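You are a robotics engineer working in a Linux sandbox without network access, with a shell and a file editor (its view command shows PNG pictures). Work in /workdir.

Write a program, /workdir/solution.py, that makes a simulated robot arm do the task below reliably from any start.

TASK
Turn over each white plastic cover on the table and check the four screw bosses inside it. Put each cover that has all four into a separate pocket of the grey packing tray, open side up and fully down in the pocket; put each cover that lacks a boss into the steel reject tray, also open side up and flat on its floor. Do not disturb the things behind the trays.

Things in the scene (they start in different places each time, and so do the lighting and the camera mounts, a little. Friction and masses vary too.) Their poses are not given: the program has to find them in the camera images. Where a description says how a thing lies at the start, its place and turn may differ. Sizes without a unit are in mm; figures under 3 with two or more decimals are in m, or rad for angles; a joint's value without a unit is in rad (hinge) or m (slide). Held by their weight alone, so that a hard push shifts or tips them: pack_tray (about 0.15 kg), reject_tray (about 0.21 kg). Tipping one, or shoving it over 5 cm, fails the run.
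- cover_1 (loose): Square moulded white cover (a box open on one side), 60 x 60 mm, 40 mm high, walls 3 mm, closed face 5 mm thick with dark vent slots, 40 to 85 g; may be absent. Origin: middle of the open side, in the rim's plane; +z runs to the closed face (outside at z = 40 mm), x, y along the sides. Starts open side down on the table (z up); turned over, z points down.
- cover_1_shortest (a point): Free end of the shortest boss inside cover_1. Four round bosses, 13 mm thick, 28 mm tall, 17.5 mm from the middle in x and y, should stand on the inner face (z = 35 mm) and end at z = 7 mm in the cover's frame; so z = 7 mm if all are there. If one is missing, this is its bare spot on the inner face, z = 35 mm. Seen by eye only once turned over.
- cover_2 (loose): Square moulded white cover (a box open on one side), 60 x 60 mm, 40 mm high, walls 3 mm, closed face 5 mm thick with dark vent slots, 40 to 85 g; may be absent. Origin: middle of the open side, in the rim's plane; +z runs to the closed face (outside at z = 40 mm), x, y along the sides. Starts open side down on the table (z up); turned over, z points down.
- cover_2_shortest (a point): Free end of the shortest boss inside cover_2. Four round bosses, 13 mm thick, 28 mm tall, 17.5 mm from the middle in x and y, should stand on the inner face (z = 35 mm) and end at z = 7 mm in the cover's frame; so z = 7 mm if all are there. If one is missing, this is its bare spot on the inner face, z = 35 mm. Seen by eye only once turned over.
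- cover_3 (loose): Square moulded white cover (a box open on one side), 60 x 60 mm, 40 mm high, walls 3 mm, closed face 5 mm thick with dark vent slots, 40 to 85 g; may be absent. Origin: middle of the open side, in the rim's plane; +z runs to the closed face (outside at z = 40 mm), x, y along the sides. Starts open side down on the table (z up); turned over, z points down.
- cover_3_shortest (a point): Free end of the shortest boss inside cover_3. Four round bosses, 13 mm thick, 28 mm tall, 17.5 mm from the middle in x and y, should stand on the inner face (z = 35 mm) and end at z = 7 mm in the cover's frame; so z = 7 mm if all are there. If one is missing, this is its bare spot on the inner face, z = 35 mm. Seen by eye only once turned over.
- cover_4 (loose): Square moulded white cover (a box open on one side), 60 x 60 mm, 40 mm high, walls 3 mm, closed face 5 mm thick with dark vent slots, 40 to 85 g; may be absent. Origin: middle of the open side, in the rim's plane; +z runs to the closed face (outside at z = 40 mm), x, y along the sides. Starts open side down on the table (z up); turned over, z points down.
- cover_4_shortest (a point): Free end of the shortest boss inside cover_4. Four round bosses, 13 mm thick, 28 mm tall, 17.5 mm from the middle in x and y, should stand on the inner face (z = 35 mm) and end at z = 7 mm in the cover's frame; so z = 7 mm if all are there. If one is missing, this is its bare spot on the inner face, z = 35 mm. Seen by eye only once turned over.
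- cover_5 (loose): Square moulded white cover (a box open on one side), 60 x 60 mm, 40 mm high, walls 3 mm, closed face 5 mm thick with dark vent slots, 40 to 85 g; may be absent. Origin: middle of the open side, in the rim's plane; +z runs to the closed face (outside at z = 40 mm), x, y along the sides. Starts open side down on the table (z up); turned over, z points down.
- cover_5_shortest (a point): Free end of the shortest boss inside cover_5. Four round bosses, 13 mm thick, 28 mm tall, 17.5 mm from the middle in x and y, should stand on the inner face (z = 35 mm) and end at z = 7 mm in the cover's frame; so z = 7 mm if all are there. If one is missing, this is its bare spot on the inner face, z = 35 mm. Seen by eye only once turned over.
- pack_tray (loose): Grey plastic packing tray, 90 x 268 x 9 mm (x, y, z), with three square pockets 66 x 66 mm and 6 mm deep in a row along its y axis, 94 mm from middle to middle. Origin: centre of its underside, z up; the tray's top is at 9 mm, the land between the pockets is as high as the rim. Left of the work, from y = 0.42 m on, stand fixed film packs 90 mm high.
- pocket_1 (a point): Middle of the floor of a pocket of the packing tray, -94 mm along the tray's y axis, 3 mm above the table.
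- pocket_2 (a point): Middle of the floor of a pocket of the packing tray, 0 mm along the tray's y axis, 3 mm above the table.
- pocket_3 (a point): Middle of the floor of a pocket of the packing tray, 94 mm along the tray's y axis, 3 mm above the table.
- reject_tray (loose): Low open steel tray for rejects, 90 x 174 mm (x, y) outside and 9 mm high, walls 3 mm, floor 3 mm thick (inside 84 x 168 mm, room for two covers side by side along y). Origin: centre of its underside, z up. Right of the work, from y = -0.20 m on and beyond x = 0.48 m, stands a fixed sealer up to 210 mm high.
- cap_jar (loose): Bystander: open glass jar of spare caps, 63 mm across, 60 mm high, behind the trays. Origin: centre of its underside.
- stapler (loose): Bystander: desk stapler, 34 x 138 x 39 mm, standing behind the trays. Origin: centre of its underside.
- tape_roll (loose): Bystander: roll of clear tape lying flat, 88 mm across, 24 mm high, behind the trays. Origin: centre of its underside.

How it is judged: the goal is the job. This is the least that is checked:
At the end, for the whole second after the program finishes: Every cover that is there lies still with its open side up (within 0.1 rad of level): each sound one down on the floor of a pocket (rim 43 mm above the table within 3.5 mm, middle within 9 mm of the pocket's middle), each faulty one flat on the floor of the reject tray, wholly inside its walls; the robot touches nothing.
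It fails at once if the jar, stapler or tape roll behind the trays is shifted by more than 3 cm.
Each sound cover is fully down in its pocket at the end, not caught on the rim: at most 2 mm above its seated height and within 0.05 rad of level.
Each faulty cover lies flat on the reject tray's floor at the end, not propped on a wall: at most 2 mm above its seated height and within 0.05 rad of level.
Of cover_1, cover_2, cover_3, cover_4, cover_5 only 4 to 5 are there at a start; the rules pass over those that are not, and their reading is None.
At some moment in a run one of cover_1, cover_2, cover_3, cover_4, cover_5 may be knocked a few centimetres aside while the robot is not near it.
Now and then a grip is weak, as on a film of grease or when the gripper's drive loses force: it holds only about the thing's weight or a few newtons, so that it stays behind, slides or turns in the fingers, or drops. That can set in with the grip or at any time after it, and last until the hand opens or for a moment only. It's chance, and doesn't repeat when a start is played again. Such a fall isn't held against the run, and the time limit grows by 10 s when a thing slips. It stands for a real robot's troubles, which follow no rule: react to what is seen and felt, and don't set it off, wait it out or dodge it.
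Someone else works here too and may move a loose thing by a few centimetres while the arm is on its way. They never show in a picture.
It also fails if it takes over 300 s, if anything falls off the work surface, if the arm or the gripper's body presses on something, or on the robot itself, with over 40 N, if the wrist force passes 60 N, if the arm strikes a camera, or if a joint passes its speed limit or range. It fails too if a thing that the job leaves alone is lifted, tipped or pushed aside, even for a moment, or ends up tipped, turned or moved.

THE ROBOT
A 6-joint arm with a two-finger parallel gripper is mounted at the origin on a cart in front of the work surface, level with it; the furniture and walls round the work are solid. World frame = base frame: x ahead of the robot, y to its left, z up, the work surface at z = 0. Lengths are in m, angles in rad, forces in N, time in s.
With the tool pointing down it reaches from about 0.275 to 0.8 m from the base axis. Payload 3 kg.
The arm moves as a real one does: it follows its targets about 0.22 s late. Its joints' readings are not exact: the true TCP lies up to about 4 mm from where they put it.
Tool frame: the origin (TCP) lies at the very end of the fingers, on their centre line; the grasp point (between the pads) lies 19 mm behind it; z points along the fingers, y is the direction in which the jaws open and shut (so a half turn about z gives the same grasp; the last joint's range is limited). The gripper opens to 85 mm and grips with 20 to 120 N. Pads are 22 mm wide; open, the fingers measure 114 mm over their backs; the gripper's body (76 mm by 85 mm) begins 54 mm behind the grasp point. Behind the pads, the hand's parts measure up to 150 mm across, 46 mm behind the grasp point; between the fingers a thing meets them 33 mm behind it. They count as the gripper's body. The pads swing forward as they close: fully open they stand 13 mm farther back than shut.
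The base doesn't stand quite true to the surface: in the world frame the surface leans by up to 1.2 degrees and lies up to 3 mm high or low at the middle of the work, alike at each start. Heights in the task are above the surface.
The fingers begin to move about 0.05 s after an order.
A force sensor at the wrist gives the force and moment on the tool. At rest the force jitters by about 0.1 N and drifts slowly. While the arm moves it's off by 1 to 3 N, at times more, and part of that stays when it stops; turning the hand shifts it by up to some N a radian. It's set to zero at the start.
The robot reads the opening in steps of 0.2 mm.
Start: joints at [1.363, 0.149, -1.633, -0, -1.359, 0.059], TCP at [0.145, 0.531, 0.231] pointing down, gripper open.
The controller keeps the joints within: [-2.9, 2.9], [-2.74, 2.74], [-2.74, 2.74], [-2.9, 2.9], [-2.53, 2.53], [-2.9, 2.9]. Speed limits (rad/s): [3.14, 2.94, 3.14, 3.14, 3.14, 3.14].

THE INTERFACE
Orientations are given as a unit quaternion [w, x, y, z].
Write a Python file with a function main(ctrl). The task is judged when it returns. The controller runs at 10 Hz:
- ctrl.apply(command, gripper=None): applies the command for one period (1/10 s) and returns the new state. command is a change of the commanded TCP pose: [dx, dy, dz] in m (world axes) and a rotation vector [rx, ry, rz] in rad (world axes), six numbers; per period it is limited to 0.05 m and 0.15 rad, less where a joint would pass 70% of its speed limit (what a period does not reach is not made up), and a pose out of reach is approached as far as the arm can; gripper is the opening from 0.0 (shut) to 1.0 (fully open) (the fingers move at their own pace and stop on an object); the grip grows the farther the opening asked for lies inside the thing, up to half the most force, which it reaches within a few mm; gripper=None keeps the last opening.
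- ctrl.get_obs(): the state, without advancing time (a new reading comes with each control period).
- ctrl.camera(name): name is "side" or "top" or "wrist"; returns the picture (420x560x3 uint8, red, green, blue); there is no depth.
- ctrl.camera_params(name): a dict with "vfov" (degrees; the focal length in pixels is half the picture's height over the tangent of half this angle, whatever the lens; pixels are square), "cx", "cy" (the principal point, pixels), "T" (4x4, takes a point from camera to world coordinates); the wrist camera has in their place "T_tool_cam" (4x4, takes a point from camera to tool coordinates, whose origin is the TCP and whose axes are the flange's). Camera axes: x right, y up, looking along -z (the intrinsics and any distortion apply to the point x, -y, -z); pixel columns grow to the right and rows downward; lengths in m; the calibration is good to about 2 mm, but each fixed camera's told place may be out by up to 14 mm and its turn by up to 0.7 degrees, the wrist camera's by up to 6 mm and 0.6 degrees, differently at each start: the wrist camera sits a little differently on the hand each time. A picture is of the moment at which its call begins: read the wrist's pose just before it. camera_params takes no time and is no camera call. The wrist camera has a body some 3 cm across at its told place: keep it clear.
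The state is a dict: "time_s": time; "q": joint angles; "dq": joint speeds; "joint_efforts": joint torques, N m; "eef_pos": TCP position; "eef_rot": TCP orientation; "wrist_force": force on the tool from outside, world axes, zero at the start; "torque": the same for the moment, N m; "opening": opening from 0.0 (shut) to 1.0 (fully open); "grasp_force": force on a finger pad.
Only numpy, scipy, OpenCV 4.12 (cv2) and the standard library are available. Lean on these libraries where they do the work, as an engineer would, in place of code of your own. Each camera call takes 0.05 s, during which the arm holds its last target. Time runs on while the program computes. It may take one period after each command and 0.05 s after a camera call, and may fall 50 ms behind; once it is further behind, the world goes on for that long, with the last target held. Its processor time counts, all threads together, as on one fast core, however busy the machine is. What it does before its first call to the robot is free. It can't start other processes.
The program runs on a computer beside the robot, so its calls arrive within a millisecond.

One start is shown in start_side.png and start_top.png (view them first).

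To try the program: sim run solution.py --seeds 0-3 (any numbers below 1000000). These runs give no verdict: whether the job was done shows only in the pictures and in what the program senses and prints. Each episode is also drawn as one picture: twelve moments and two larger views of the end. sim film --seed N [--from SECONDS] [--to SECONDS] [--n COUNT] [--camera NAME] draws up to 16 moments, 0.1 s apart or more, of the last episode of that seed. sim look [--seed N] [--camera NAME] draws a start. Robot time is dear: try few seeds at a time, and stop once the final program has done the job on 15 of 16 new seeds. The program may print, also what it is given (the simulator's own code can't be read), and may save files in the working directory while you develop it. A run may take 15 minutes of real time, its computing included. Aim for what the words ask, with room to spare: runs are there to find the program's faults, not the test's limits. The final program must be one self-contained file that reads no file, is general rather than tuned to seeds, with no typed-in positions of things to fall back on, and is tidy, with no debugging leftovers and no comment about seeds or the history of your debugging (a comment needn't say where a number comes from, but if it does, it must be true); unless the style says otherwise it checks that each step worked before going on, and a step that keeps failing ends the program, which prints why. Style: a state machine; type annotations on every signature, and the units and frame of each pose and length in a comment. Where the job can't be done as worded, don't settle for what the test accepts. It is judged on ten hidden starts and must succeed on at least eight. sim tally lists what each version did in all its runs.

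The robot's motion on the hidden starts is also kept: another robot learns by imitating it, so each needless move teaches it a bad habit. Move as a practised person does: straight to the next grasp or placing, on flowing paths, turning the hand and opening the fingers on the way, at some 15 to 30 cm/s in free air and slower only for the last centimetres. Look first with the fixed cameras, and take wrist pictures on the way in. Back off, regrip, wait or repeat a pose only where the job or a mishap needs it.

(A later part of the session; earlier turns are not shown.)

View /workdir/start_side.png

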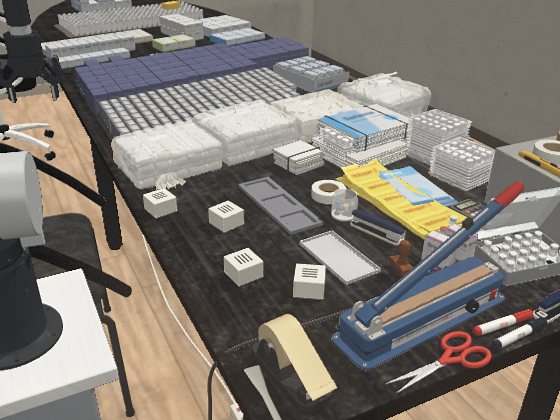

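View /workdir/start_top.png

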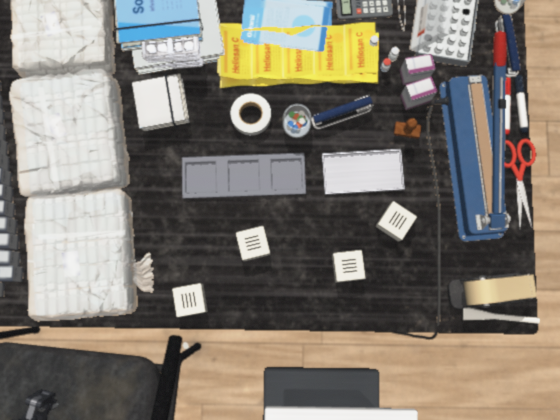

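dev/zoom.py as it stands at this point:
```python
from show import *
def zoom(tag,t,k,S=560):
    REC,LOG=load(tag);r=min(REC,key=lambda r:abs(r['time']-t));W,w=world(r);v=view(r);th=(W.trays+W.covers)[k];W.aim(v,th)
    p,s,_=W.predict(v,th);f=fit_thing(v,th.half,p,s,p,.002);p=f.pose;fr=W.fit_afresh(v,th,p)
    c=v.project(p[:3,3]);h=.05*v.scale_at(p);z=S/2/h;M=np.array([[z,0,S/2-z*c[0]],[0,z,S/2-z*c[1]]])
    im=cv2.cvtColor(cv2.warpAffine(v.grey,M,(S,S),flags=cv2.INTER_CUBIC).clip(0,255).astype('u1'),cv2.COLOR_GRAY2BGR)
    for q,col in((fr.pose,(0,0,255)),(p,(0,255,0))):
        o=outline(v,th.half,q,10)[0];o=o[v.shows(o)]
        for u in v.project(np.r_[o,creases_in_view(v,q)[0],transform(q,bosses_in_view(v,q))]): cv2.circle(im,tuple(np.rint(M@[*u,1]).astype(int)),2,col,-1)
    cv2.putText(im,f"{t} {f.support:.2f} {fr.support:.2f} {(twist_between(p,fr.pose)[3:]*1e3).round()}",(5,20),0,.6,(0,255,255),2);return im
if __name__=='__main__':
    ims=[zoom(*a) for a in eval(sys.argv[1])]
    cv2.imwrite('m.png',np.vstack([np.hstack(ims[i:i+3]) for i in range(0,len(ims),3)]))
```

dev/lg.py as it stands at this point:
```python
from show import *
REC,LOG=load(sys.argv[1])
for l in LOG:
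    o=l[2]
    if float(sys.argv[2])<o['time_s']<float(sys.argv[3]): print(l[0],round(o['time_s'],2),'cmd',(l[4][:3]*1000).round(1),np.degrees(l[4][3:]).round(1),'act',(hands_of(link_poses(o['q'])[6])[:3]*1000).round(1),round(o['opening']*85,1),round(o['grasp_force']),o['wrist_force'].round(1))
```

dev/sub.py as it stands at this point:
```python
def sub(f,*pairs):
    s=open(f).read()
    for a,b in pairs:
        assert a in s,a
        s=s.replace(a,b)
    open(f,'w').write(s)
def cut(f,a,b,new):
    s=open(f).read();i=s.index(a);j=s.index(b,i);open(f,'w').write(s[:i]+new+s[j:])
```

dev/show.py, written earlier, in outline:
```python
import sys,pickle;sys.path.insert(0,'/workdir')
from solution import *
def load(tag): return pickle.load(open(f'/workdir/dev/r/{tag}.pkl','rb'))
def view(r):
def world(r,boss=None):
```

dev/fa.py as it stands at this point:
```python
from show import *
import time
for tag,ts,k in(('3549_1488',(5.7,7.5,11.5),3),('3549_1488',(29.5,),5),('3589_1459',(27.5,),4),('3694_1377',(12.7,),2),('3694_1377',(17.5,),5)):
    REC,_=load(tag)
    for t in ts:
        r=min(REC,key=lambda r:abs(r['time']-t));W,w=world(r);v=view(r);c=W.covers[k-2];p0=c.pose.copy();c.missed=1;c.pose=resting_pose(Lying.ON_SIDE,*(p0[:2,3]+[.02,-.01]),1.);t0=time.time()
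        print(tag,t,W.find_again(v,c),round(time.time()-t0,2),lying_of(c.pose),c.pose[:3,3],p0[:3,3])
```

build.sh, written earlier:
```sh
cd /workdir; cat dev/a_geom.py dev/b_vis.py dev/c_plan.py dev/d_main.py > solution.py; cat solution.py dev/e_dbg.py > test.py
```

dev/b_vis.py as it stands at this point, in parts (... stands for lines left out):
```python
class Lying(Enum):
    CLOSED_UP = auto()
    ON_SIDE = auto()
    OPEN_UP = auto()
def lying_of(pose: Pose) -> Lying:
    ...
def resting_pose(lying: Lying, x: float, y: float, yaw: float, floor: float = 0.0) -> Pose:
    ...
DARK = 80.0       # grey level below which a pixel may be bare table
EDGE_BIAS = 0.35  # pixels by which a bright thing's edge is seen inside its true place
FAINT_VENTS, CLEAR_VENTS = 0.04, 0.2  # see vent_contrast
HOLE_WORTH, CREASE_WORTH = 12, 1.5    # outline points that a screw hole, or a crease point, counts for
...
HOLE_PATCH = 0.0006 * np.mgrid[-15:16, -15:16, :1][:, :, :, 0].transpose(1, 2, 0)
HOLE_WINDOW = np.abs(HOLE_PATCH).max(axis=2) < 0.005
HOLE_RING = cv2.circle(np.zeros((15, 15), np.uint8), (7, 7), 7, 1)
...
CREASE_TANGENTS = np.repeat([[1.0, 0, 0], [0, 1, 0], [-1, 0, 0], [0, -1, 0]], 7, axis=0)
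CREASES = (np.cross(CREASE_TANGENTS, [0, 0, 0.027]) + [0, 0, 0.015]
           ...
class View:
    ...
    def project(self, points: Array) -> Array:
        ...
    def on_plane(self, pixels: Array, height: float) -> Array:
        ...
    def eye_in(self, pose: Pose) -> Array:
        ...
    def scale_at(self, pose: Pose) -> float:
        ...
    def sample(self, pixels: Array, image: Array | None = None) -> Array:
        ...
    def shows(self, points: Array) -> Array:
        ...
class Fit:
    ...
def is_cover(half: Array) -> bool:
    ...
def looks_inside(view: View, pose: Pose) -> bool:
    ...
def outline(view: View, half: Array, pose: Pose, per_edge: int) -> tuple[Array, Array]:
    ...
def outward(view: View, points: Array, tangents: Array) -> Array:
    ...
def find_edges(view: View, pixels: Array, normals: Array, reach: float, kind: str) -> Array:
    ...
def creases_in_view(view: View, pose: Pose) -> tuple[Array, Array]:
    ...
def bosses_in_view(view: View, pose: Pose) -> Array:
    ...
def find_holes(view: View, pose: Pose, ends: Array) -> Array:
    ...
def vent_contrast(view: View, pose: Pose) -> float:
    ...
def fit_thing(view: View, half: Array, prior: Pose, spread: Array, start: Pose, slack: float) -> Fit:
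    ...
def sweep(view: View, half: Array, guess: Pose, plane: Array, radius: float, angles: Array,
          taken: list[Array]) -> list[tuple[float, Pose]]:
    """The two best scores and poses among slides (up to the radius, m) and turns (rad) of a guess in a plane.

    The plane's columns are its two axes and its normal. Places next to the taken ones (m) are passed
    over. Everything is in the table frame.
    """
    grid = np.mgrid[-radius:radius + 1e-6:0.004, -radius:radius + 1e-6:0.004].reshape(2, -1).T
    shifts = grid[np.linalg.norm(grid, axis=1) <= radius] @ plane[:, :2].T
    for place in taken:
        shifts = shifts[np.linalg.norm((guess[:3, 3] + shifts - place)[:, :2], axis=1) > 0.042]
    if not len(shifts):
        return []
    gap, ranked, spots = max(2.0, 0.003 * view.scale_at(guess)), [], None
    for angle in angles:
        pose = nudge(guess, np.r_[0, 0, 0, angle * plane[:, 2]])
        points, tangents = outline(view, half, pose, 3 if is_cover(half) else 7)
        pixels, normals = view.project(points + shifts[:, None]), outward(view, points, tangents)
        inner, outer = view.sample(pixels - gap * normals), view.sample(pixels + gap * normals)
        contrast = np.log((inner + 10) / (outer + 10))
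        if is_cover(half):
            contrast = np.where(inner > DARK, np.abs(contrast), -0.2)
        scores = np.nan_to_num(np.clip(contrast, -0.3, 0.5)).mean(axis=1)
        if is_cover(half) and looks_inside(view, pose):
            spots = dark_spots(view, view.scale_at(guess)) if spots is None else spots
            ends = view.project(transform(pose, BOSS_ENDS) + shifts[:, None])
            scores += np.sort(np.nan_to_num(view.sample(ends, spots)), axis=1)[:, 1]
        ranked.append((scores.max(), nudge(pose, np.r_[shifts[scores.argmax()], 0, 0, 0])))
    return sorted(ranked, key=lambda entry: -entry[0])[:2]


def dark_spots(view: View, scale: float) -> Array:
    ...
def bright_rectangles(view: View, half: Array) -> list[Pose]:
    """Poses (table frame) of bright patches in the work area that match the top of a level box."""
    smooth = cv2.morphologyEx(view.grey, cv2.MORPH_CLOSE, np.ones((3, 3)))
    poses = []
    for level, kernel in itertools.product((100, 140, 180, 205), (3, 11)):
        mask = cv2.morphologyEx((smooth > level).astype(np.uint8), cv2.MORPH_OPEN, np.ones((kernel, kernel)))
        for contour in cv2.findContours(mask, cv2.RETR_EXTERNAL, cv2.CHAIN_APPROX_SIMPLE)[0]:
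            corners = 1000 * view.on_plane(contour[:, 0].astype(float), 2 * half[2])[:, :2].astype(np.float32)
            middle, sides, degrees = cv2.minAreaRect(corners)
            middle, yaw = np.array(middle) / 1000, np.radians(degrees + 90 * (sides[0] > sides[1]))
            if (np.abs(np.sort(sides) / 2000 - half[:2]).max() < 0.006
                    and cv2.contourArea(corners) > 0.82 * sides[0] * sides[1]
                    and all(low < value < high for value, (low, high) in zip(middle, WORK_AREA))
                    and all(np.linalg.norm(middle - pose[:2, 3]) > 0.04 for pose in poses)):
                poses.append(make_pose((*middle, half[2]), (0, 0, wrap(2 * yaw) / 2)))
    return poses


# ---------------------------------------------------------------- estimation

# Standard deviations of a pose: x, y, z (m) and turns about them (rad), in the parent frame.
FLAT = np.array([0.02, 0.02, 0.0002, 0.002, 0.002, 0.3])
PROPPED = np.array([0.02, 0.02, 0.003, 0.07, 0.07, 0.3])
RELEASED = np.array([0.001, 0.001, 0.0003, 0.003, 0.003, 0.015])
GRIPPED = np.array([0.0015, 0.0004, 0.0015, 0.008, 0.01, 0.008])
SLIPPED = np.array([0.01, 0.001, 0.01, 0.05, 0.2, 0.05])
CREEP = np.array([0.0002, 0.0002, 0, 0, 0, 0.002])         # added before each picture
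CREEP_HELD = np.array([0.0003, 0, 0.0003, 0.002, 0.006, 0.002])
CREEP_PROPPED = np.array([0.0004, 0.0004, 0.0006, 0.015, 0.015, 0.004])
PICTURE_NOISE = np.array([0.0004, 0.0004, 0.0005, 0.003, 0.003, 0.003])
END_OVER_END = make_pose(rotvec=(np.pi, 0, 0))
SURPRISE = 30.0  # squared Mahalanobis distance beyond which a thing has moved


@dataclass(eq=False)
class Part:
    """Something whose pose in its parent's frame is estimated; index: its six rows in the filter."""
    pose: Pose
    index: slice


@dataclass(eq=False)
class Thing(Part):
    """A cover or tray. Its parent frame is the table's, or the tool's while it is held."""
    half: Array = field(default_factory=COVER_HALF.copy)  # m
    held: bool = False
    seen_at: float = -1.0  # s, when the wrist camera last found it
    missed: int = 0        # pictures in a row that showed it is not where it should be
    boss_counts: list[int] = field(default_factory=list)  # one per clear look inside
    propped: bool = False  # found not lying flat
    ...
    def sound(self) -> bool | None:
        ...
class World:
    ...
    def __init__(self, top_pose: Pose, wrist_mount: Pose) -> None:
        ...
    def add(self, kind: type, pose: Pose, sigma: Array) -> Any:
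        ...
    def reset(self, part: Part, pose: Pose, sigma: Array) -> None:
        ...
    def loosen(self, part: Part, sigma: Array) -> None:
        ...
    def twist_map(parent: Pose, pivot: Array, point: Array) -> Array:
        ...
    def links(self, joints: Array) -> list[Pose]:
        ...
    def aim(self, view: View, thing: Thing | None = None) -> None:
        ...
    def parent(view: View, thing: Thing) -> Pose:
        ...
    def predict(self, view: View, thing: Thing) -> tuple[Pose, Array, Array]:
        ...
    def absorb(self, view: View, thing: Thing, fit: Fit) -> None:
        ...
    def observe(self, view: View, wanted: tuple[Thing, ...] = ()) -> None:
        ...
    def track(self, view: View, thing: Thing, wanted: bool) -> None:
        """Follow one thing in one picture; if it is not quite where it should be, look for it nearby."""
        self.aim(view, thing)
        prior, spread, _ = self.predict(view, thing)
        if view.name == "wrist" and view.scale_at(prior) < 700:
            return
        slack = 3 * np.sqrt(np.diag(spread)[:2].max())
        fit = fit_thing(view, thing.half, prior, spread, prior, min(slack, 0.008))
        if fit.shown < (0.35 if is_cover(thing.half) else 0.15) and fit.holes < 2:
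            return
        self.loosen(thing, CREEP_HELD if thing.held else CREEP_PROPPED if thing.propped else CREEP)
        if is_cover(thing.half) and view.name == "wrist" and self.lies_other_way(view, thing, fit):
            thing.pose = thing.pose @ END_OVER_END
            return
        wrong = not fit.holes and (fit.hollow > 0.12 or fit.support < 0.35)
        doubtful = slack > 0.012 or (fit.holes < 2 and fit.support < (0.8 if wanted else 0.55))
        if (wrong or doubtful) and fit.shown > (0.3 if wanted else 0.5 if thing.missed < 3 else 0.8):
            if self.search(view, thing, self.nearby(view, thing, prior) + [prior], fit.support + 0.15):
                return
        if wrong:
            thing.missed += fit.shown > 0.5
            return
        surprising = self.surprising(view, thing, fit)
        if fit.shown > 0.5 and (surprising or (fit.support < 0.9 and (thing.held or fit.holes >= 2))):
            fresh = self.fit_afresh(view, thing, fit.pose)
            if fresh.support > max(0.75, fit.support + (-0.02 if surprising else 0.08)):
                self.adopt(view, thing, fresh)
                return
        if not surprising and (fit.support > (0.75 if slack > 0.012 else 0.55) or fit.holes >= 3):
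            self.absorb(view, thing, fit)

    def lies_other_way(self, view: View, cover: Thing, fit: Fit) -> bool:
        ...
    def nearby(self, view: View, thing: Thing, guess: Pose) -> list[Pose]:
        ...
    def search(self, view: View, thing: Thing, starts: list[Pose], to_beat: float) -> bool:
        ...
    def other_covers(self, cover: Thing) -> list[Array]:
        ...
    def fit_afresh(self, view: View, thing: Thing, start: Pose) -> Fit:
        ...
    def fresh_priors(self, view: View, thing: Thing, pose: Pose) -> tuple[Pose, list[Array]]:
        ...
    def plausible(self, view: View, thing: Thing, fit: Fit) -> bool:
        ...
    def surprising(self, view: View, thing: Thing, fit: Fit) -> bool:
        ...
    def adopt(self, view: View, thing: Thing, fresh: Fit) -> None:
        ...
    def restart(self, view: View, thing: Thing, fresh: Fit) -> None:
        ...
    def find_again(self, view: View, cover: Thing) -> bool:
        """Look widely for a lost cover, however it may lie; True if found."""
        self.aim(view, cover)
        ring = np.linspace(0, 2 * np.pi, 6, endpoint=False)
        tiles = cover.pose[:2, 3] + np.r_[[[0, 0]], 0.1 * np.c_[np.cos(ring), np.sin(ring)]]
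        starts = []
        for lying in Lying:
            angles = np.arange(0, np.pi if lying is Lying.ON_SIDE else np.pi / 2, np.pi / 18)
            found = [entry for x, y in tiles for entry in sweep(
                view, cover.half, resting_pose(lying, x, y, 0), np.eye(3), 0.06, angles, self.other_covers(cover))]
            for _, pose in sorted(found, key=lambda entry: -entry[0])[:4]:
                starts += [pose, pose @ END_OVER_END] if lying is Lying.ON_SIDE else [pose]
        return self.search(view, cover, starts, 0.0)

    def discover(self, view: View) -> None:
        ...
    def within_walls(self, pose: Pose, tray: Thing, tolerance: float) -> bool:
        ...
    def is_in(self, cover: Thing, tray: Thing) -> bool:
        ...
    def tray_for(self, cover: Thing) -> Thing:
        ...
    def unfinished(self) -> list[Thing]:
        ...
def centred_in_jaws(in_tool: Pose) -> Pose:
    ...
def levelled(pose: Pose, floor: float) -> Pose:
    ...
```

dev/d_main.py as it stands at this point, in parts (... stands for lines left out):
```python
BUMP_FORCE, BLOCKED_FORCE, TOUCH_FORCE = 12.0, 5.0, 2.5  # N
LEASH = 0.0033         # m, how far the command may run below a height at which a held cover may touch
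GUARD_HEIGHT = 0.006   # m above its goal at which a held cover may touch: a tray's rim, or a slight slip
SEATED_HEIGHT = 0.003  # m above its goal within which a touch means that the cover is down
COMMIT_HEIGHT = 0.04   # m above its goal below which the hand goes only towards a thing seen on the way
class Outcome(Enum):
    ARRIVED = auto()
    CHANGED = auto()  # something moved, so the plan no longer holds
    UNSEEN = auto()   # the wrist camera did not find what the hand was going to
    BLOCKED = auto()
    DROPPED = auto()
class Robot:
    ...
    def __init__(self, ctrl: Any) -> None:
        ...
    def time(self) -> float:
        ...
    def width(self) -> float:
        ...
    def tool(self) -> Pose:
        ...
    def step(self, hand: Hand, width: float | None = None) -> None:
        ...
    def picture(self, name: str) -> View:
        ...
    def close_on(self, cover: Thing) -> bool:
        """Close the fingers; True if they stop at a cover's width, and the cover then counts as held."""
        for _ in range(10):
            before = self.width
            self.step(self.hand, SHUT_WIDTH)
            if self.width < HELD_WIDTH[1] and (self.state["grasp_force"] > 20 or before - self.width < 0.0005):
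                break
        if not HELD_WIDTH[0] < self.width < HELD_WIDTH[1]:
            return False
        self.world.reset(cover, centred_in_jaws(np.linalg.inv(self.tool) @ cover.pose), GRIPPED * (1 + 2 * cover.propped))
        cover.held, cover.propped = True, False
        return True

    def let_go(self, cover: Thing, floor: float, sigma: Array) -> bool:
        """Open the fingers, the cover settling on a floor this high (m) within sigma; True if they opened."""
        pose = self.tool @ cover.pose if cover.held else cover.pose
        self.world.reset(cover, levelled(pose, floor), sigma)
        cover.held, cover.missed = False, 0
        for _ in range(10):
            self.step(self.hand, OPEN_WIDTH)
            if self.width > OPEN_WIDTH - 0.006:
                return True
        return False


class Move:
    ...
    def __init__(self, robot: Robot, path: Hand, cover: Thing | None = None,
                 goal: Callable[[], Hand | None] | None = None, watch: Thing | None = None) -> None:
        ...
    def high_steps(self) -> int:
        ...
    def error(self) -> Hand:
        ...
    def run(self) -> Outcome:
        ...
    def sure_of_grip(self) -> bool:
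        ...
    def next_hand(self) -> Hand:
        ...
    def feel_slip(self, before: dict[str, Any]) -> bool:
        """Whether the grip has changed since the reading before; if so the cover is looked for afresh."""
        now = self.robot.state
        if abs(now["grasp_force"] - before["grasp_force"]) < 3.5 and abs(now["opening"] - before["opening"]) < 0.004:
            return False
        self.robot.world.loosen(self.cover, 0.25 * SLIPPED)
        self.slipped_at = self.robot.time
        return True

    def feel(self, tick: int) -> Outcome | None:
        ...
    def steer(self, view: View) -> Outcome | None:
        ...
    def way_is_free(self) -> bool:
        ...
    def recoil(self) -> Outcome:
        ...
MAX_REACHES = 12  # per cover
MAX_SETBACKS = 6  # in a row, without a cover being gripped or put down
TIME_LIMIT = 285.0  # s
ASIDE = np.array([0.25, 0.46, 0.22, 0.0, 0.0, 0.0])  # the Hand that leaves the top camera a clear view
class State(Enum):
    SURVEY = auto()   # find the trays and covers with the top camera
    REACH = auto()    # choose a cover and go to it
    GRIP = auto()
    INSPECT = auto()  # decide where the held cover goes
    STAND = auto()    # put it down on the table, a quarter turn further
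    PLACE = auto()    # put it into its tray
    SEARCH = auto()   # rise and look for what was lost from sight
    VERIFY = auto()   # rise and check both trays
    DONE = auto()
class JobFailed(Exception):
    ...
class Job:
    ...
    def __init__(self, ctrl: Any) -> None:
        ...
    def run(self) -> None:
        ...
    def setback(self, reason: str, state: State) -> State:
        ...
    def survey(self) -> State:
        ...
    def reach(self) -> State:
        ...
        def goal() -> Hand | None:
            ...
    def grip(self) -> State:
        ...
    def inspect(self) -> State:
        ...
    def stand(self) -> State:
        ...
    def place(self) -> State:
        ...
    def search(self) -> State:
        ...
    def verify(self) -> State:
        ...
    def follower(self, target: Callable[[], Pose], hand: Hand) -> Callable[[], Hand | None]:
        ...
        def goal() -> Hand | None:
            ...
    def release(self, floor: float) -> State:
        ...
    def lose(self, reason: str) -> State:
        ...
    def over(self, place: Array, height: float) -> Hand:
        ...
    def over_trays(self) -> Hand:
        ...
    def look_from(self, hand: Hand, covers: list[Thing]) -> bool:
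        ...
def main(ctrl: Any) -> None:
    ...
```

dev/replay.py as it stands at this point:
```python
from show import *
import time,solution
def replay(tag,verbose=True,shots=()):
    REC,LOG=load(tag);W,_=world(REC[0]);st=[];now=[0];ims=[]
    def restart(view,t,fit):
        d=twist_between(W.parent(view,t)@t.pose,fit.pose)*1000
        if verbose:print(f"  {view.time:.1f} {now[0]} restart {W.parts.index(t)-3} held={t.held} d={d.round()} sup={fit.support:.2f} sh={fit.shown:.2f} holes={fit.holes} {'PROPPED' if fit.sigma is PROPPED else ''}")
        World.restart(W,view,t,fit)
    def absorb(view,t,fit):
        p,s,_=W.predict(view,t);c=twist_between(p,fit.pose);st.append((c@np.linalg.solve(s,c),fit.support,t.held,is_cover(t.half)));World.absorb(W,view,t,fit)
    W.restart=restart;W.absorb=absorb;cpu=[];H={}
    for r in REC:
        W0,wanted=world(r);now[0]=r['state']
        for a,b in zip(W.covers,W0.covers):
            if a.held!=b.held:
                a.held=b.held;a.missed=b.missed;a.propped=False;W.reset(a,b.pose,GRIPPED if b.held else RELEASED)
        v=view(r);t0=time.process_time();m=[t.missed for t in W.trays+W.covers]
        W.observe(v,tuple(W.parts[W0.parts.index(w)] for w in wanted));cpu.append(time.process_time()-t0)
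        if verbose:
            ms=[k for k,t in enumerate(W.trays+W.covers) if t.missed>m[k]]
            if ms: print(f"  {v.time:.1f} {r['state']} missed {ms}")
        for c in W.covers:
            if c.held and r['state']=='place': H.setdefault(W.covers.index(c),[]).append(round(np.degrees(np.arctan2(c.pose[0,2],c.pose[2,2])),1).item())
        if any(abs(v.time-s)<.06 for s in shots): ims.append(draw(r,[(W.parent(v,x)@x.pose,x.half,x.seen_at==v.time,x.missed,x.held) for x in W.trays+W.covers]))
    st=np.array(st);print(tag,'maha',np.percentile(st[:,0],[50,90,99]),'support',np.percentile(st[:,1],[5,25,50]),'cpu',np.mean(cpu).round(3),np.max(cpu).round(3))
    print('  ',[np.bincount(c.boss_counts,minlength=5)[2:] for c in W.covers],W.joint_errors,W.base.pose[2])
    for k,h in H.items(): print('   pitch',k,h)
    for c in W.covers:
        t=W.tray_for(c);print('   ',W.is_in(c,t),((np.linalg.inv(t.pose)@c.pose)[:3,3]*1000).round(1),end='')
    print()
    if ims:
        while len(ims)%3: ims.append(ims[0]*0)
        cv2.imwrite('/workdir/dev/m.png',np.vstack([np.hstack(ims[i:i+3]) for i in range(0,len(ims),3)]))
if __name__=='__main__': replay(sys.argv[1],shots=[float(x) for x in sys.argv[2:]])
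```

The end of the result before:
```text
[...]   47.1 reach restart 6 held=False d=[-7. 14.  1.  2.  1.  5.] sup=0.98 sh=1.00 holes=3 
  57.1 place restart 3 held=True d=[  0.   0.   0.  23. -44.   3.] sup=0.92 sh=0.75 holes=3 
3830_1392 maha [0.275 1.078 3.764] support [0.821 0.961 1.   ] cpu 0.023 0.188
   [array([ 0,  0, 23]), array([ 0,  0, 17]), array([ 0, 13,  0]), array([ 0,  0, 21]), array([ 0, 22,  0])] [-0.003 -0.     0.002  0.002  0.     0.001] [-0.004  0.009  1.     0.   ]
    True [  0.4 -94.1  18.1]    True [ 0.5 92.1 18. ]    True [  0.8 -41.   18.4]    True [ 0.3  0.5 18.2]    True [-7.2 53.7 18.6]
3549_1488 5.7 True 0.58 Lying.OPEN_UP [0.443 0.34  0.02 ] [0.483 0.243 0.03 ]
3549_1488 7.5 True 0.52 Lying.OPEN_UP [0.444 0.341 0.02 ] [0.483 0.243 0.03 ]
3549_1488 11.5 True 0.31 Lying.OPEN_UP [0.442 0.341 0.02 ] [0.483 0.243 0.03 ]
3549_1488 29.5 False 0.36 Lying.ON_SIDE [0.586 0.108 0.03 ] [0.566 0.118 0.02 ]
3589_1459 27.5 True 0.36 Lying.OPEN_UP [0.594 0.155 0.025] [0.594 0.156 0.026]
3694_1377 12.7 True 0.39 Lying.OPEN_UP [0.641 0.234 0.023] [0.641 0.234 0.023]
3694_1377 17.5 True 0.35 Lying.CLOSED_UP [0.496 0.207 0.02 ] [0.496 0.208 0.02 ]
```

```bash
cd /workdir/dev; export OPENBLAS_NUM_THREADS=1; python3 zoom.py "[('3562_1462',32.4,4),('3562_1462',32.8,4),('3562_1462',33.2,4),('3830_1392',9.5,6),('3830_1392',10,6),('3830_1392',57.1,3)]"; cp m.png m1.png; python3 show.py 3549_1488 29.2 29.5 30.5; python3 -c "
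import cv2,numpy as np
cv2.imwrite('m1.png',np.vstack([cv2.imread('m1.png'),cv2.imread('m.png')]))"; python3 lg.py 3562_1462 32.2 33.3|cut -c1-12,70-; python3 lg.py 3830_1392 9 10.1|cut -c1-12,70-
```

View /workdir/dev/m1.png

```text
grip 32.27 c40.5] 58.9 68 [-3.1  3.4 12.6]
place 32.38  40.5] 58.9 66 [ 0.2 -0.7  1.1]
place 32.48  41.2] 58.9 65 [ 0.5 -0.5 -1.6]
place 32.62  53.5] 58.9 70 [ 1.  -1.5 -0.8]
place 32.73  64.4] 58.9 71 [-0.6 -1.2 -3.2]
place 32.83  79.1] 58.9 71 [ 0.6 -2.1 -2.2]
place 32.98 6.6] 58.9 71 [ 1.  -1.   0.6]
place 33.08 4.2] 58.9 71 [-0.4 -1.8 -1.3]
place 33.17 9.7] 58.9 71 [ 0.5 -0.9 -0.6]
place 9.03 c. ] 58.9 66 [ 1.9  0.  -0.9]
place 9.18 c.2] 58.9 66 [ 0.6 -1.   0.6]
place 9.28 c. ] 58.9 66 [-1.4 -0.7 -0.9]
place 9.38 c.2] 58.9 66 [-2.2  0.3  0. ]
place 9.53 c.8] 58.9 66 [-0.7 -1.1  0.7]
place 9.68 c.6] 58.9 66 [-0.9 -1.3 -0.2]
place 9.78 c.1] 58.9 66 [-1.   0.3 -0. ]
place 9.93 c.1] 58.9 66 [ 1.  -0.7  0.5]
place 10.03 1.6] 58.9 66 [-1.   1.  -0.8]
```

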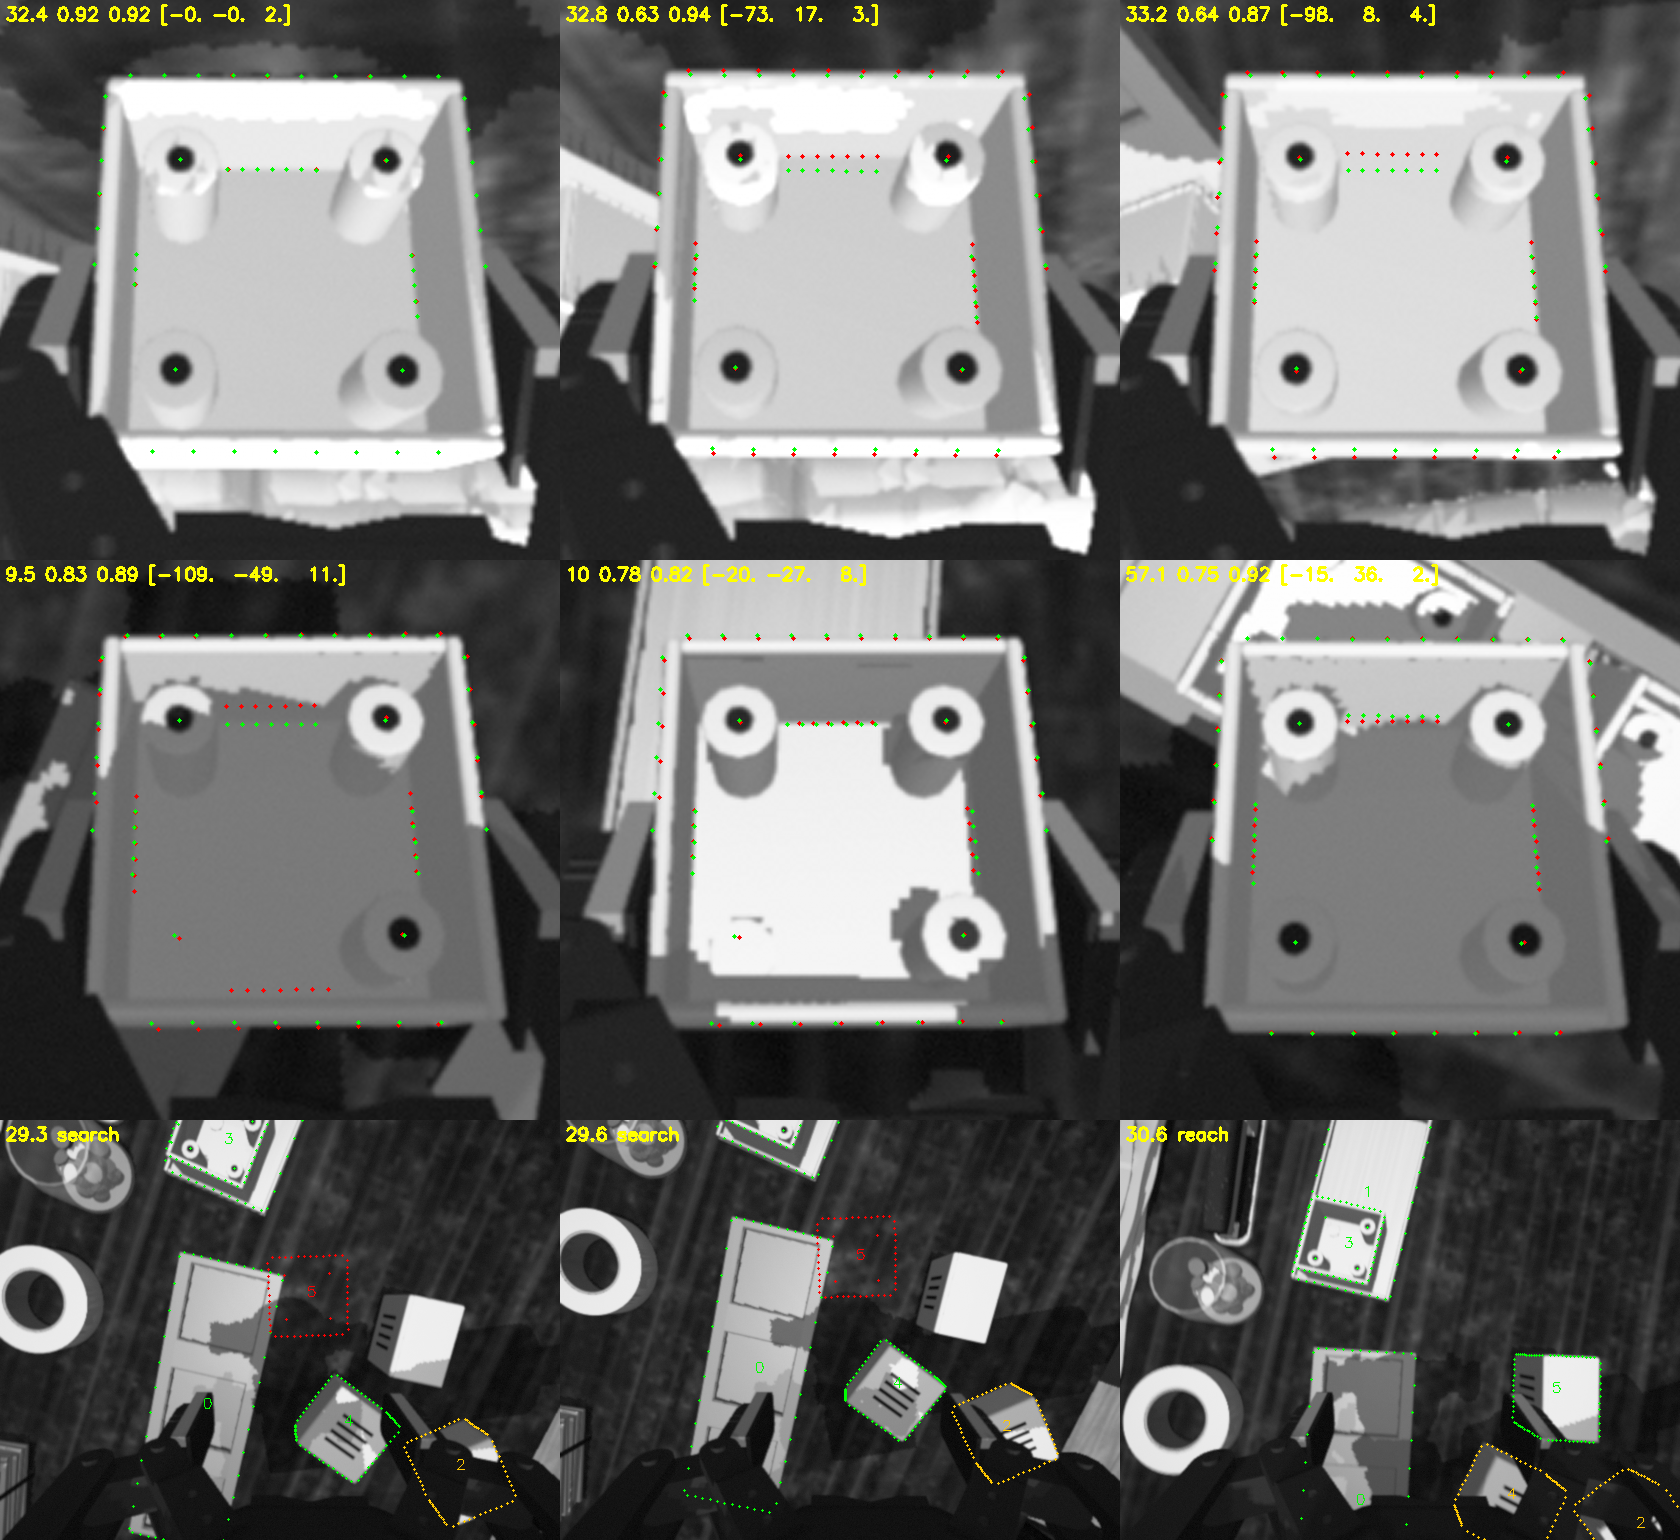

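```bash
cd /workdir; python3 - <<'E'
import sys;sys.path.insert(0,'dev')
from sub import *
f='dev/b_vis.py'
s=open(f).read().replace(".propped",".askew").replace("propped: bool = False  # found not lying flat","askew: bool = False    # found propped up, or disturbed in the fingers");open(f,'w').write(s)
sub(f,("        if fit.shown > 0.5 and (surprising or (fit.support < 0.9 and (thing.held or fit.holes >= 2))):","        may_be_tilted = fit.support < 0.9 and (thing.askew if thing.held else fit.holes >= 2)\n        if fit.shown > 0.5 and (surprising or may_be_tilted):"),
("thing.askew = fresh.sigma is PROPPED","thing.askew = fresh.sigma is not FLAT"))
sub('dev/d_main.py',("cover.propped))","cover.askew))"),("cover.held, cover.propped = True, False","cover.held = True"),
("cover.held, cover.missed = False, 0","cover.held, cover.askew, cover.missed = False, False, 0"),
("        self.slipped_at = self.robot.time\n        return True","        self.slipped_at, self.cover.askew = self.robot.time, True\n        return True"))
sub('dev/replay.py',("a.propped=False","a.askew&=a.held"))
E
sh dev/build.sh; cd dev; python3 - <<'E'
from show import *
REC,_=load('3549_1488');r=min(REC,key=lambda r:abs(r['time']-29.5));W,w=world(r);v=view(r);c=W.covers[3];p0=c.pose.copy();c.missed=1;c.pose=resting_pose(Lying.ON_SIDE,*(p0[:2,3]+[.02,-.01]),1.)
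def search(v,t,starts,b):
    for s in starts:
        f=W.fit_afresh(v,t,s);print(lying_of(s),s[:3,3],round(f.support,2),round(f.shown,2),round(f.hollow,2),vent_contrast(v,f.pose),W.plausible(v,t,f))
W.search=search;W.find_again(v,c);print(v.grey[175,372],v.grey[200,372],np.median(v.grey))
E
```

```text
Lying.CLOSED_UP [0.62  0.151 0.02 ] 0.42 1.0 0.0 0.003630050505050505 False
Lying.CLOSED_UP [0.616 0.143 0.02 ] 0.65 1.0 0.0 0.00474139634122249 False
Lying.CLOSED_UP [0.618 0.152 0.02 ] 0.7 1.0 0.0 0.004934210526315789 False
Lying.CLOSED_UP [0.618 0.156 0.02 ] 0.38 1.0 0.0 0.004665629860031105 False
Lying.ON_SIDE [0.6   0.235 0.03 ] 0.76 0.9 0.0 nan False
Lying.ON_SIDE [0.6   0.235 0.03 ] 0.76 0.9 0.0 nan False
Lying.ON_SIDE [0.614 0.14  0.03 ] 0.73 1.0 0.0 nan False
Lying.ON_SIDE [0.614 0.14  0.03 ] 0.73 1.0 0.0 nan False
Lying.ON_SIDE [0.612 0.151 0.03 ] 0.65 1.0 0.0 nan False
Lying.ON_SIDE [0.612 0.151 0.03 ] 0.65 1.0 0.0 nan False
Lying.ON_SIDE [0.606 0.148 0.03 ] 0.72 1.0 0.0 nan False
Lying.ON_SIDE [0.606 0.148 0.03 ] 0.72 1.0 0.0 nan False
Lying.OPEN_UP [0.632 0.167 0.02 ] 0.21 1.0 0.0 0.0046247571243523316 False
Lying.OPEN_UP [0.616 0.247 0.02 ] 0.11 0.75 0.1 nan False
Lying.OPEN_UP [0.614 0.148 0.02 ] 0.36 1.0 0.0 0.004659383033419023 False
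Lying.OPEN_UP [0.618 0.152 0.02 ] 0.15 1.0 0.0 0.005037944952679832 False
58.0 79.0 39.0
```

```bash
cd /workdir; python3 - <<'E'
import sys;sys.path.insert(0,'dev')
from sub import *
f='dev/b_vis.py'
sub(f,("contrast = np.where(inner > DARK, np.abs(contrast), -0.2)","contrast = np.where(inner > 0.65 * DARK, np.abs(contrast), -0.2)"))
cut(f,"            found = [entry for x, y in tiles","        return self.search(view, cover, starts",'''            for x, y in tiles:
                guess = resting_pose(lying, x, y, 0)
                for score, pose in sweep(view, cover.half, guess, np.eye(3), 0.06, angles, self.other_covers(cover))[:1]:
                    if score > 0.25:
                        starts += [pose, pose @ END_OVER_END] if lying is Lying.ON_SIDE else [pose]
''')
E
sh dev/build.sh; cd dev; export OPENBLAS_NUM_THREADS=1; python3 fa.py; cd ..;  echo "[('stand',1,1.0),('place',2,1.0),('prop',3,(0.006,0))]" > dev/inject.txt; sim run test.py --seeds 9;  echo "[('stand',2,1.5),('place',1,1.4),('prop',2,(-0.016,0)),('prop',5,(0.005,0.007))]" > dev/inject.txt; sim run test.py --seeds 11-13
```

```text
3549_1488 5.7 True 0.37 Lying.OPEN_UP [0.443 0.34  0.02 ] [0.483 0.243 0.03 ]
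3549_1488 7.5 True 0.32 Lying.OPEN_UP [0.444 0.341 0.02 ] [0.483 0.243 0.03 ]
3549_1488 11.5 True 0.27 Lying.OPEN_UP [0.442 0.341 0.02 ] [0.483 0.243 0.03 ]
3549_1488 29.5 True 0.33 Lying.ON_SIDE [0.477 0.118 0.03 ] [0.566 0.118 0.02 ]
3589_1459 27.5 True 0.36 Lying.OPEN_UP [0.594 0.155 0.025] [0.594 0.156 0.026]
3694_1377 12.7 True 0.39 Lying.OPEN_UP [0.641 0.234 0.023] [0.641 0.234 0.023]
3694_1377 17.5 True 0.32 Lying.CLOSED_UP [0.496 0.207 0.02 ] [0.496 0.208 0.02 ]
seed 9: ran (71.5 s, 2.0 s of it while the program computed)
  peaks (forces smoothed over 0.04 s; joint_speed as a share of its limit): {'wrist_N': 26.71, 'joint_speed': 0.47}; upsets: ['cover_1 was moved 22 mm at 8.3 s', 'cover_4 knocked at 49.3 s']
  printed:
       [injected drop]
       [5.2 reset part 5 held=True d=[  541.   249.    34.  2019. -1438.   927.] ON_SIDE]
    5.5 s: the cover slipped out of the fingers
       [6.5 reset part 5 held=False d=[   3.  -29.  -10.  718. 1560. 1239.] CLOSED_UP]
    17.7 s: placed a sound cover
       [injected drop]
       [27.4 reset part 5 held=True d=[  614.   184.    25.  1983. -1668.   735.] OPEN_UP]
    27.7 s: the cover slipped out of the fingers
       [28.6 reset part 5 held=False d=[  -48.    48.    -0.     0.    -0. -1851.] OPEN_UP]
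       [31.6 reset part 2 held=False d=[-18. -12.  -0.  -0.  -0. -14.] CLOSED_UP]
    32.9 s: placed a sound cover
    46.1 s: placed a sound cover
       [injected prop] (0.006, 0)
       [47.8 reset part 2 held=False d=[ 5. -1.  0.  0. -0. -2.] OPEN_UP]
       [52.6 reset part 4 held=False d=[ -7.   6.   0.   1.   2. -46.] OPEN_UP]
    55.6 s: something moved while the hand was on its way
    60.3 s: placed a sound cover
    66.9 s: placed a faulty cover
    DONE 69.1583
       True 30 [ 0  0 30] in tray mm [ 0.3 94.7 18.1] yaw -0.003 tilt 0.003 released [ 0.5 94.5 18.2] 0.001 5.0
       False 15 [ 0 15  0] in tray mm [ 0.9 42.9 18.7] yaw -0.003 tilt 0.001 released [ 0.4 42.  18.8] 0.001 5.0
       True 52 [ 0  1 51] in tray mm [ -3.  -90.5  17.8] yaw 0.001 tilt 0.001 released [  0.1 -93.8  18.5] 0.001 -1.0
       True 37 [ 0  0 37] in tray mm [ 0.7  0.9 17.9] yaw 0.002 tilt 0.002 released [ 0.4  0.3 18.3] 0.001 -0.0
       cpu 0.018 0.144 gaps [('stand', 5.1, 0.3), ('reach', 7.4, 0.83), ('place', 27.3, 0.3), ('reach', 29.0, 0.44)]
       tag 3589_1459
seed 9 drawn, picture: /workdir/pics/film_17_9.png
1 run
seed 11: stopped at 180.36 s: the program stopped with an error, or used up its computing time (180.36 s, 0.81 s of it while the program computed)
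  peaks (forces smoothed over 0.04 s; joint_speed as a share of its limit): {'wrist_N': 21.51, 'joint_speed': 0.48}; upsets: ['cover_4 knocked at 31.4 s']
  printed:
    Traceback (most recent call last):
      File "/workdir/test.py", line 1592, in main
        pickle.dump((REC[:450],LOG),open(f'/workdir/dev/r/{tag}.pkl','wb'))
        ~~~~~~~~~~~^^^^^^^^^^^^^^^^^^^^^^^^^^^^^^^^^^^^^^^^^^^^^^^^^^^^^^^^
    OSError: [Errno 27] File too large
       [injected drop]
       [12.0 reset part 2 held=True d=[  576.   281.    25.  2421. -1189.   891.] OPEN_UP]
    12.3 s: the cover slipped out of the fingers
       [13.1 reset part 2 held=False d=[ -53.   42.    3.    0.   -0. 1973.] OPEN_UP]
    18.1 s: placed a sound cover
       [injected drop]
       [23.1 reset part 4 held=True d=[  558.   113.    33.  1848. -1422.  1008.] ON_SIDE]
    23.4 s: the cover slipped out of the fingers
       [24.7 reset part 4 held=False d=[  -20.    48.   -10.   398. -2116.  2148.] OPEN_UP]
    29.1 s: placed a sound cover
       [injected prop] (-0.016, 0)
       [30.8 reset part 4 held=False d=[-14.  -2.   0.  -0.   0.  19.] OPEN_UP]
    42.5 s: the cover did not go into its seat (unseen)
    45.2 s: the cover did not go into its seat (blocked)
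    47.9 s: the cover did not go into its seat (blocked)
    50.6 s: the cover did not go into its seat (blocked)
    50.6 s: no free seat can be reached with this grip
       [55.5 reset part 0 held=False d=[ 1. -9.  0. -1.  2. -1.] CLOSED_UP]
    57.5 s: placed a sound cover
    63.8 s: placed a faulty cover
       [77.7 reset part 5 held=True d=[ 1. -0.  3.  0. -3.  1.] CLOSED_UP]
       [77.9 reset part 0 held=False d=[-1.  8. -0.  2.  0.  3.] CLOSED_UP]
       [80.4 reset part 0 held=False d=[ 1. -6. -0. -1.  1. -5.] CLOSED_UP]
    80.4 s: the cover did not go into its seat (blocked)
    83.2 s: the cover did not go into its seat (blocked)
    86.0 s: the cover did not go into its seat (blocked)
    88.8 s: the cover did not go into its seat (blocked)
    88.8 s: no free seat can be reached with this grip
       [93.5 reset part 4 held=False d=[  3.   5.  -0.  -1.  -1. -10.] OPEN_UP]
    96.6 s: the cover did not go into its seat (blocked)
    99.6 s: the cover did not go into its seat (blocked)
    102.6 s: the cover did not go into its seat (blocked)
    105.6 s: the cover did not go into its seat (blocked)
    105.6 s: no free seat can be reached with this grip
    113.4 s: the cover did not go into its seat (blocked)
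    116.4 s: the cover did not go into its seat (blocked)
    119.4 s: the cover did not go into its seat (blocked)
    122.3 s: the cover did not go into its seat (blocked)
    122.3 s: no free seat can be reached with this grip
       [127.0 reset part 2 held=False d=[-0.  5. -0.  2. -4.  4.] OPEN_UP]
       [127.0 reset part 4 held=False d=[  4.  -2.  -2.  41.  12. -15.] OPEN_UP]
    129.3 s: placed a sound cover
       [injected prop] (0.005, 0.007)
       [130.8 reset part 5 held=False d=[ 4.  7.  0. -0.  0. -5.] OPEN_UP]
       [131.8 reset part 2 held=False d=[ -1.  -5.  -1. -26.   4. -14.] OPEN_UP]
    133.1 s: a cover is out of its seat
    138.5 s: the cover did not go into its seat (unseen)
    141.5 s: the cover did not go into its seat (blocked)
    144.5 s: the cover did not go into its seat (blocked)
    147.5 s: the cover did not go into its seat (blocked)
    147.5 s: no free seat can be reached with this grip
    154.8 s: placed a sound cover
    157.5 s: a cover is out of its seat
    162.7 s: the cover did not go into its seat (unseen)
    165.5 s: the cover did not go into its seat (blocked)
    168.3 s: the cover did not go into its seat (blocked)
    171.2 s: the cover did not go into its seat (blocked)
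    171.2 s: no free seat can be reached with this grip
    178.1 s: placed a sound cover
    DONE 180.2583
       True 25 [ 0  2 23] in tray mm [ 3.2 -0.2 18.1] yaw 0.0 tilt 0.005 released [ 0.2  0.3 18.9] 0.001 -0.0
       False 14 [ 0 14  0] in tray mm [  0.3 -41.9  18.4] yaw 0.012 tilt 0.001 released [  0.1 -41.7  18.2] 0.002 -1.0
       True 126 [  0   0 126] in tray mm [  0.1 -93.5  17.9] yaw 0.004 tilt 0.002 released [  0.2 -93.8  18.4] 0.001 -0.0
       True 224 [  0   0 224] in tray mm [ 1.3 94.7 17.6] yaw 0.001 tilt 0.005 released [ 0.2 94.3 17.9] 0.002 -0.0
       cpu 0.02 0.156 gaps [('place', 11.8, 0.3), ('reach', 13.6, 0.51), ('stand', 23.0, 0.3), ('reach', 25.2, 0.47)]
       tag 3528_1443
seed 12: ran (88.17 s, 1.22 s of it while the program computed)
  peaks (forces smoothed over 0.04 s; joint_speed as a share of its limit): {'wrist_N': 47.82, 'joint_speed': 0.48}; upsets: ['cover_2 knocked at 16.7 s']
  printed:
       [11.1 reset part 2 held=True d=[ 3. -0.  1.  1. 97. -1.] CLOSED_UP]
       [injected drop]
       [12.4 reset part 2 held=True d=[  534.   336.    23. -2340. -1408.  -739.] OPEN_UP]
    12.7 s: the cover slipped out of the fingers
       [12.9 reset part 2 held=False d=[ -25.  -40.    3.    0.   -0. -318.] OPEN_UP]
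       [18.0 reset part 5 held=False d=[ 58.   7.  -0.  -0.  -0. -51.] CLOSED_UP]
    19.5 s: placed a sound cover
       [injected drop]
       [24.4 reset part 4 held=True d=[  421.   199.    34.  1749. -1668.   795.] ON_SIDE]
    24.7 s: the cover slipped out of the fingers
    28.1 s: no free seat can be reached with this grip
    34.0 s: placed a sound cover
       [injected prop] (-0.016, 0)
       [35.7 reset part 4 held=False d=[-13.   1.   0.  -0.   0.  18.] OPEN_UP]
       [36.0 reset part 4 held=False d=[-2.  0. -0.  0.  0. -3.] OPEN_UP]
    46.6 s: placed a faulty cover
    53.2 s: placed a sound cover
    67.8 s: placed a faulty cover
       [injected prop] (0.005, 0.007)
       [69.5 reset part 5 held=False d=[  7.   8.   0.   0.  -0. -28.] OPEN_UP]
    83.0 s: placed a sound cover
    DONE 85.7083
       True 36 [ 0  0 36] in tray mm [ 0.5  1.  17.8] yaw -0.0 tilt 0.006 released [ 0.3  0.5 18.7] 0.001 -0.0
       True 14 [ 0  0 14] in tray mm [ 0.1 94.1 18. ] yaw -0.002 tilt 0.005 released [ 0.2 94.3 17.9] 0.002 0.0
       True 44 [ 0  0 44] in tray mm [  0.1 -93.1  17.9] yaw -0.002 tilt 0.003 released [ -0.2 -93.3  18.2] 0.003 13.0
       False 22 [ 0 22  0] in tray mm [  7.2 -32.9  18.5] yaw -0.03 tilt 0.002 released [  0.1 -41.7  18.3] 0.001 4.0
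       False 23 [ 1 22  0] in tray mm [ 0.4 42.8 18.4] yaw 0.003 tilt 0.005 released [ 0.1 42.3 18.4] 0.001 5.0
       cpu 0.017 0.158 gaps [('place', 12.2, 0.3), ('stand', 24.3, 0.35)]
       tag 3566_1395
seed 13: ran (95.12 s, 2.23 s of it while the program computed)
  peaks (forces smoothed over 0.04 s; joint_speed as a share of its limit): {'wrist_N': 50.4, 'joint_speed': 0.49}; upsets: ['cover_1 was moved 32 mm at 20.1 s', 'cover_1 knocked at 53.3 s']
  printed:
       [injected drop]
       [10.4 reset part 2 held=True d=[  632.    31.    25.  1758. -1868.   633.] OPEN_UP]
    10.7 s: the cover slipped out of the fingers
       [11.7 reset part 2 held=False d=[    9.    75.    10.   204. -2068. -2052.] ON_SIDE]
    22.1 s: placed a faulty cover
       [23.4 reset part 4 held=False d=[-17. -27.  -0.  -0.  -0.   3.] CLOSED_UP]
       [injected drop]
    27.4 s: the cover turned in the fingers, or its place is not free
       [27.6 reset part 5 held=True d=[  495.    33.    34.  1198. -2007.   543.] ON_SIDE]
    27.9 s: the cover slipped out of the fingers
    34.9 s: the cover did not go into its seat (unseen)
    37.3 s: placed a sound cover
       [injected prop] (-0.016, 0)
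       [39.0 reset part 5 held=False d=[-12.   8.   0.   0.  -0.  19.] OPEN_UP]
    54.3 s: placed a sound cover
       [57.0 reset part 4 held=False d=[11. 65. -0. -1. -1.  3.] CLOSED_UP]
       [58.7 reset part 6 held=True d=[  2.   0.  -2.   3. -74.  -3.] CLOSED_UP]
       [59.0 reset part 6 held=True d=[ -0.   0.  -1.   1. -70.   1.] CLOSED_UP]
    61.8 s: placed a sound cover
    73.6 s: placed a faulty cover
       [injected prop] (0.005, 0.007)
       [75.3 reset part 3 held=False d=[ 2.  8.  0.  0. -0. 86.] OPEN_UP]
    90.2 s: placed a sound cover
    DONE 92.625
       False 36 [ 0 36  0] in tray mm [  0.7 -40.5  18.1] yaw 0.005 tilt 0.007 released [  0.  -40.7  18.5] 0.001 -1.0
       False 17 [ 0 17  0] in tray mm [ 1.6 50.3 18.4] yaw 0.085 tilt 0.002 released [ 0.1 42.2 18.4] 0.003 -1.0
       True 17 [ 0  0 17] in tray mm [ 0.2 94.  18. ] yaw -0.0 tilt 0.009 released [-0.  94.3 18.3] 0.003 -1.0
       True 42 [ 0  0 42] in tray mm [-0.5  0.3 17.9] yaw -0.002 tilt 0.007 released [-0.   0.2 18.5] 0.004 -1.0
       True 37 [ 0  0 37] in tray mm [ -0.7 -93.4  17.7] yaw -0.0 tilt 0.006 released [ -0.3 -93.5  18.2] 0.004 -1.0
       cpu 0.02 0.164 gaps [('place', 10.3, 0.35), ('reach', 12.9, 1.15), ('stand', 27.0, 0.3)]
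       tag 3798_1348
seed 11 drawn, picture: /workdir/pics/film_20_11.png
seed 12 drawn, picture: /workdir/pics/film_20_12.png
seed 13 drawn, picture: /workdir/pics/film_20_13.png
3 run
```

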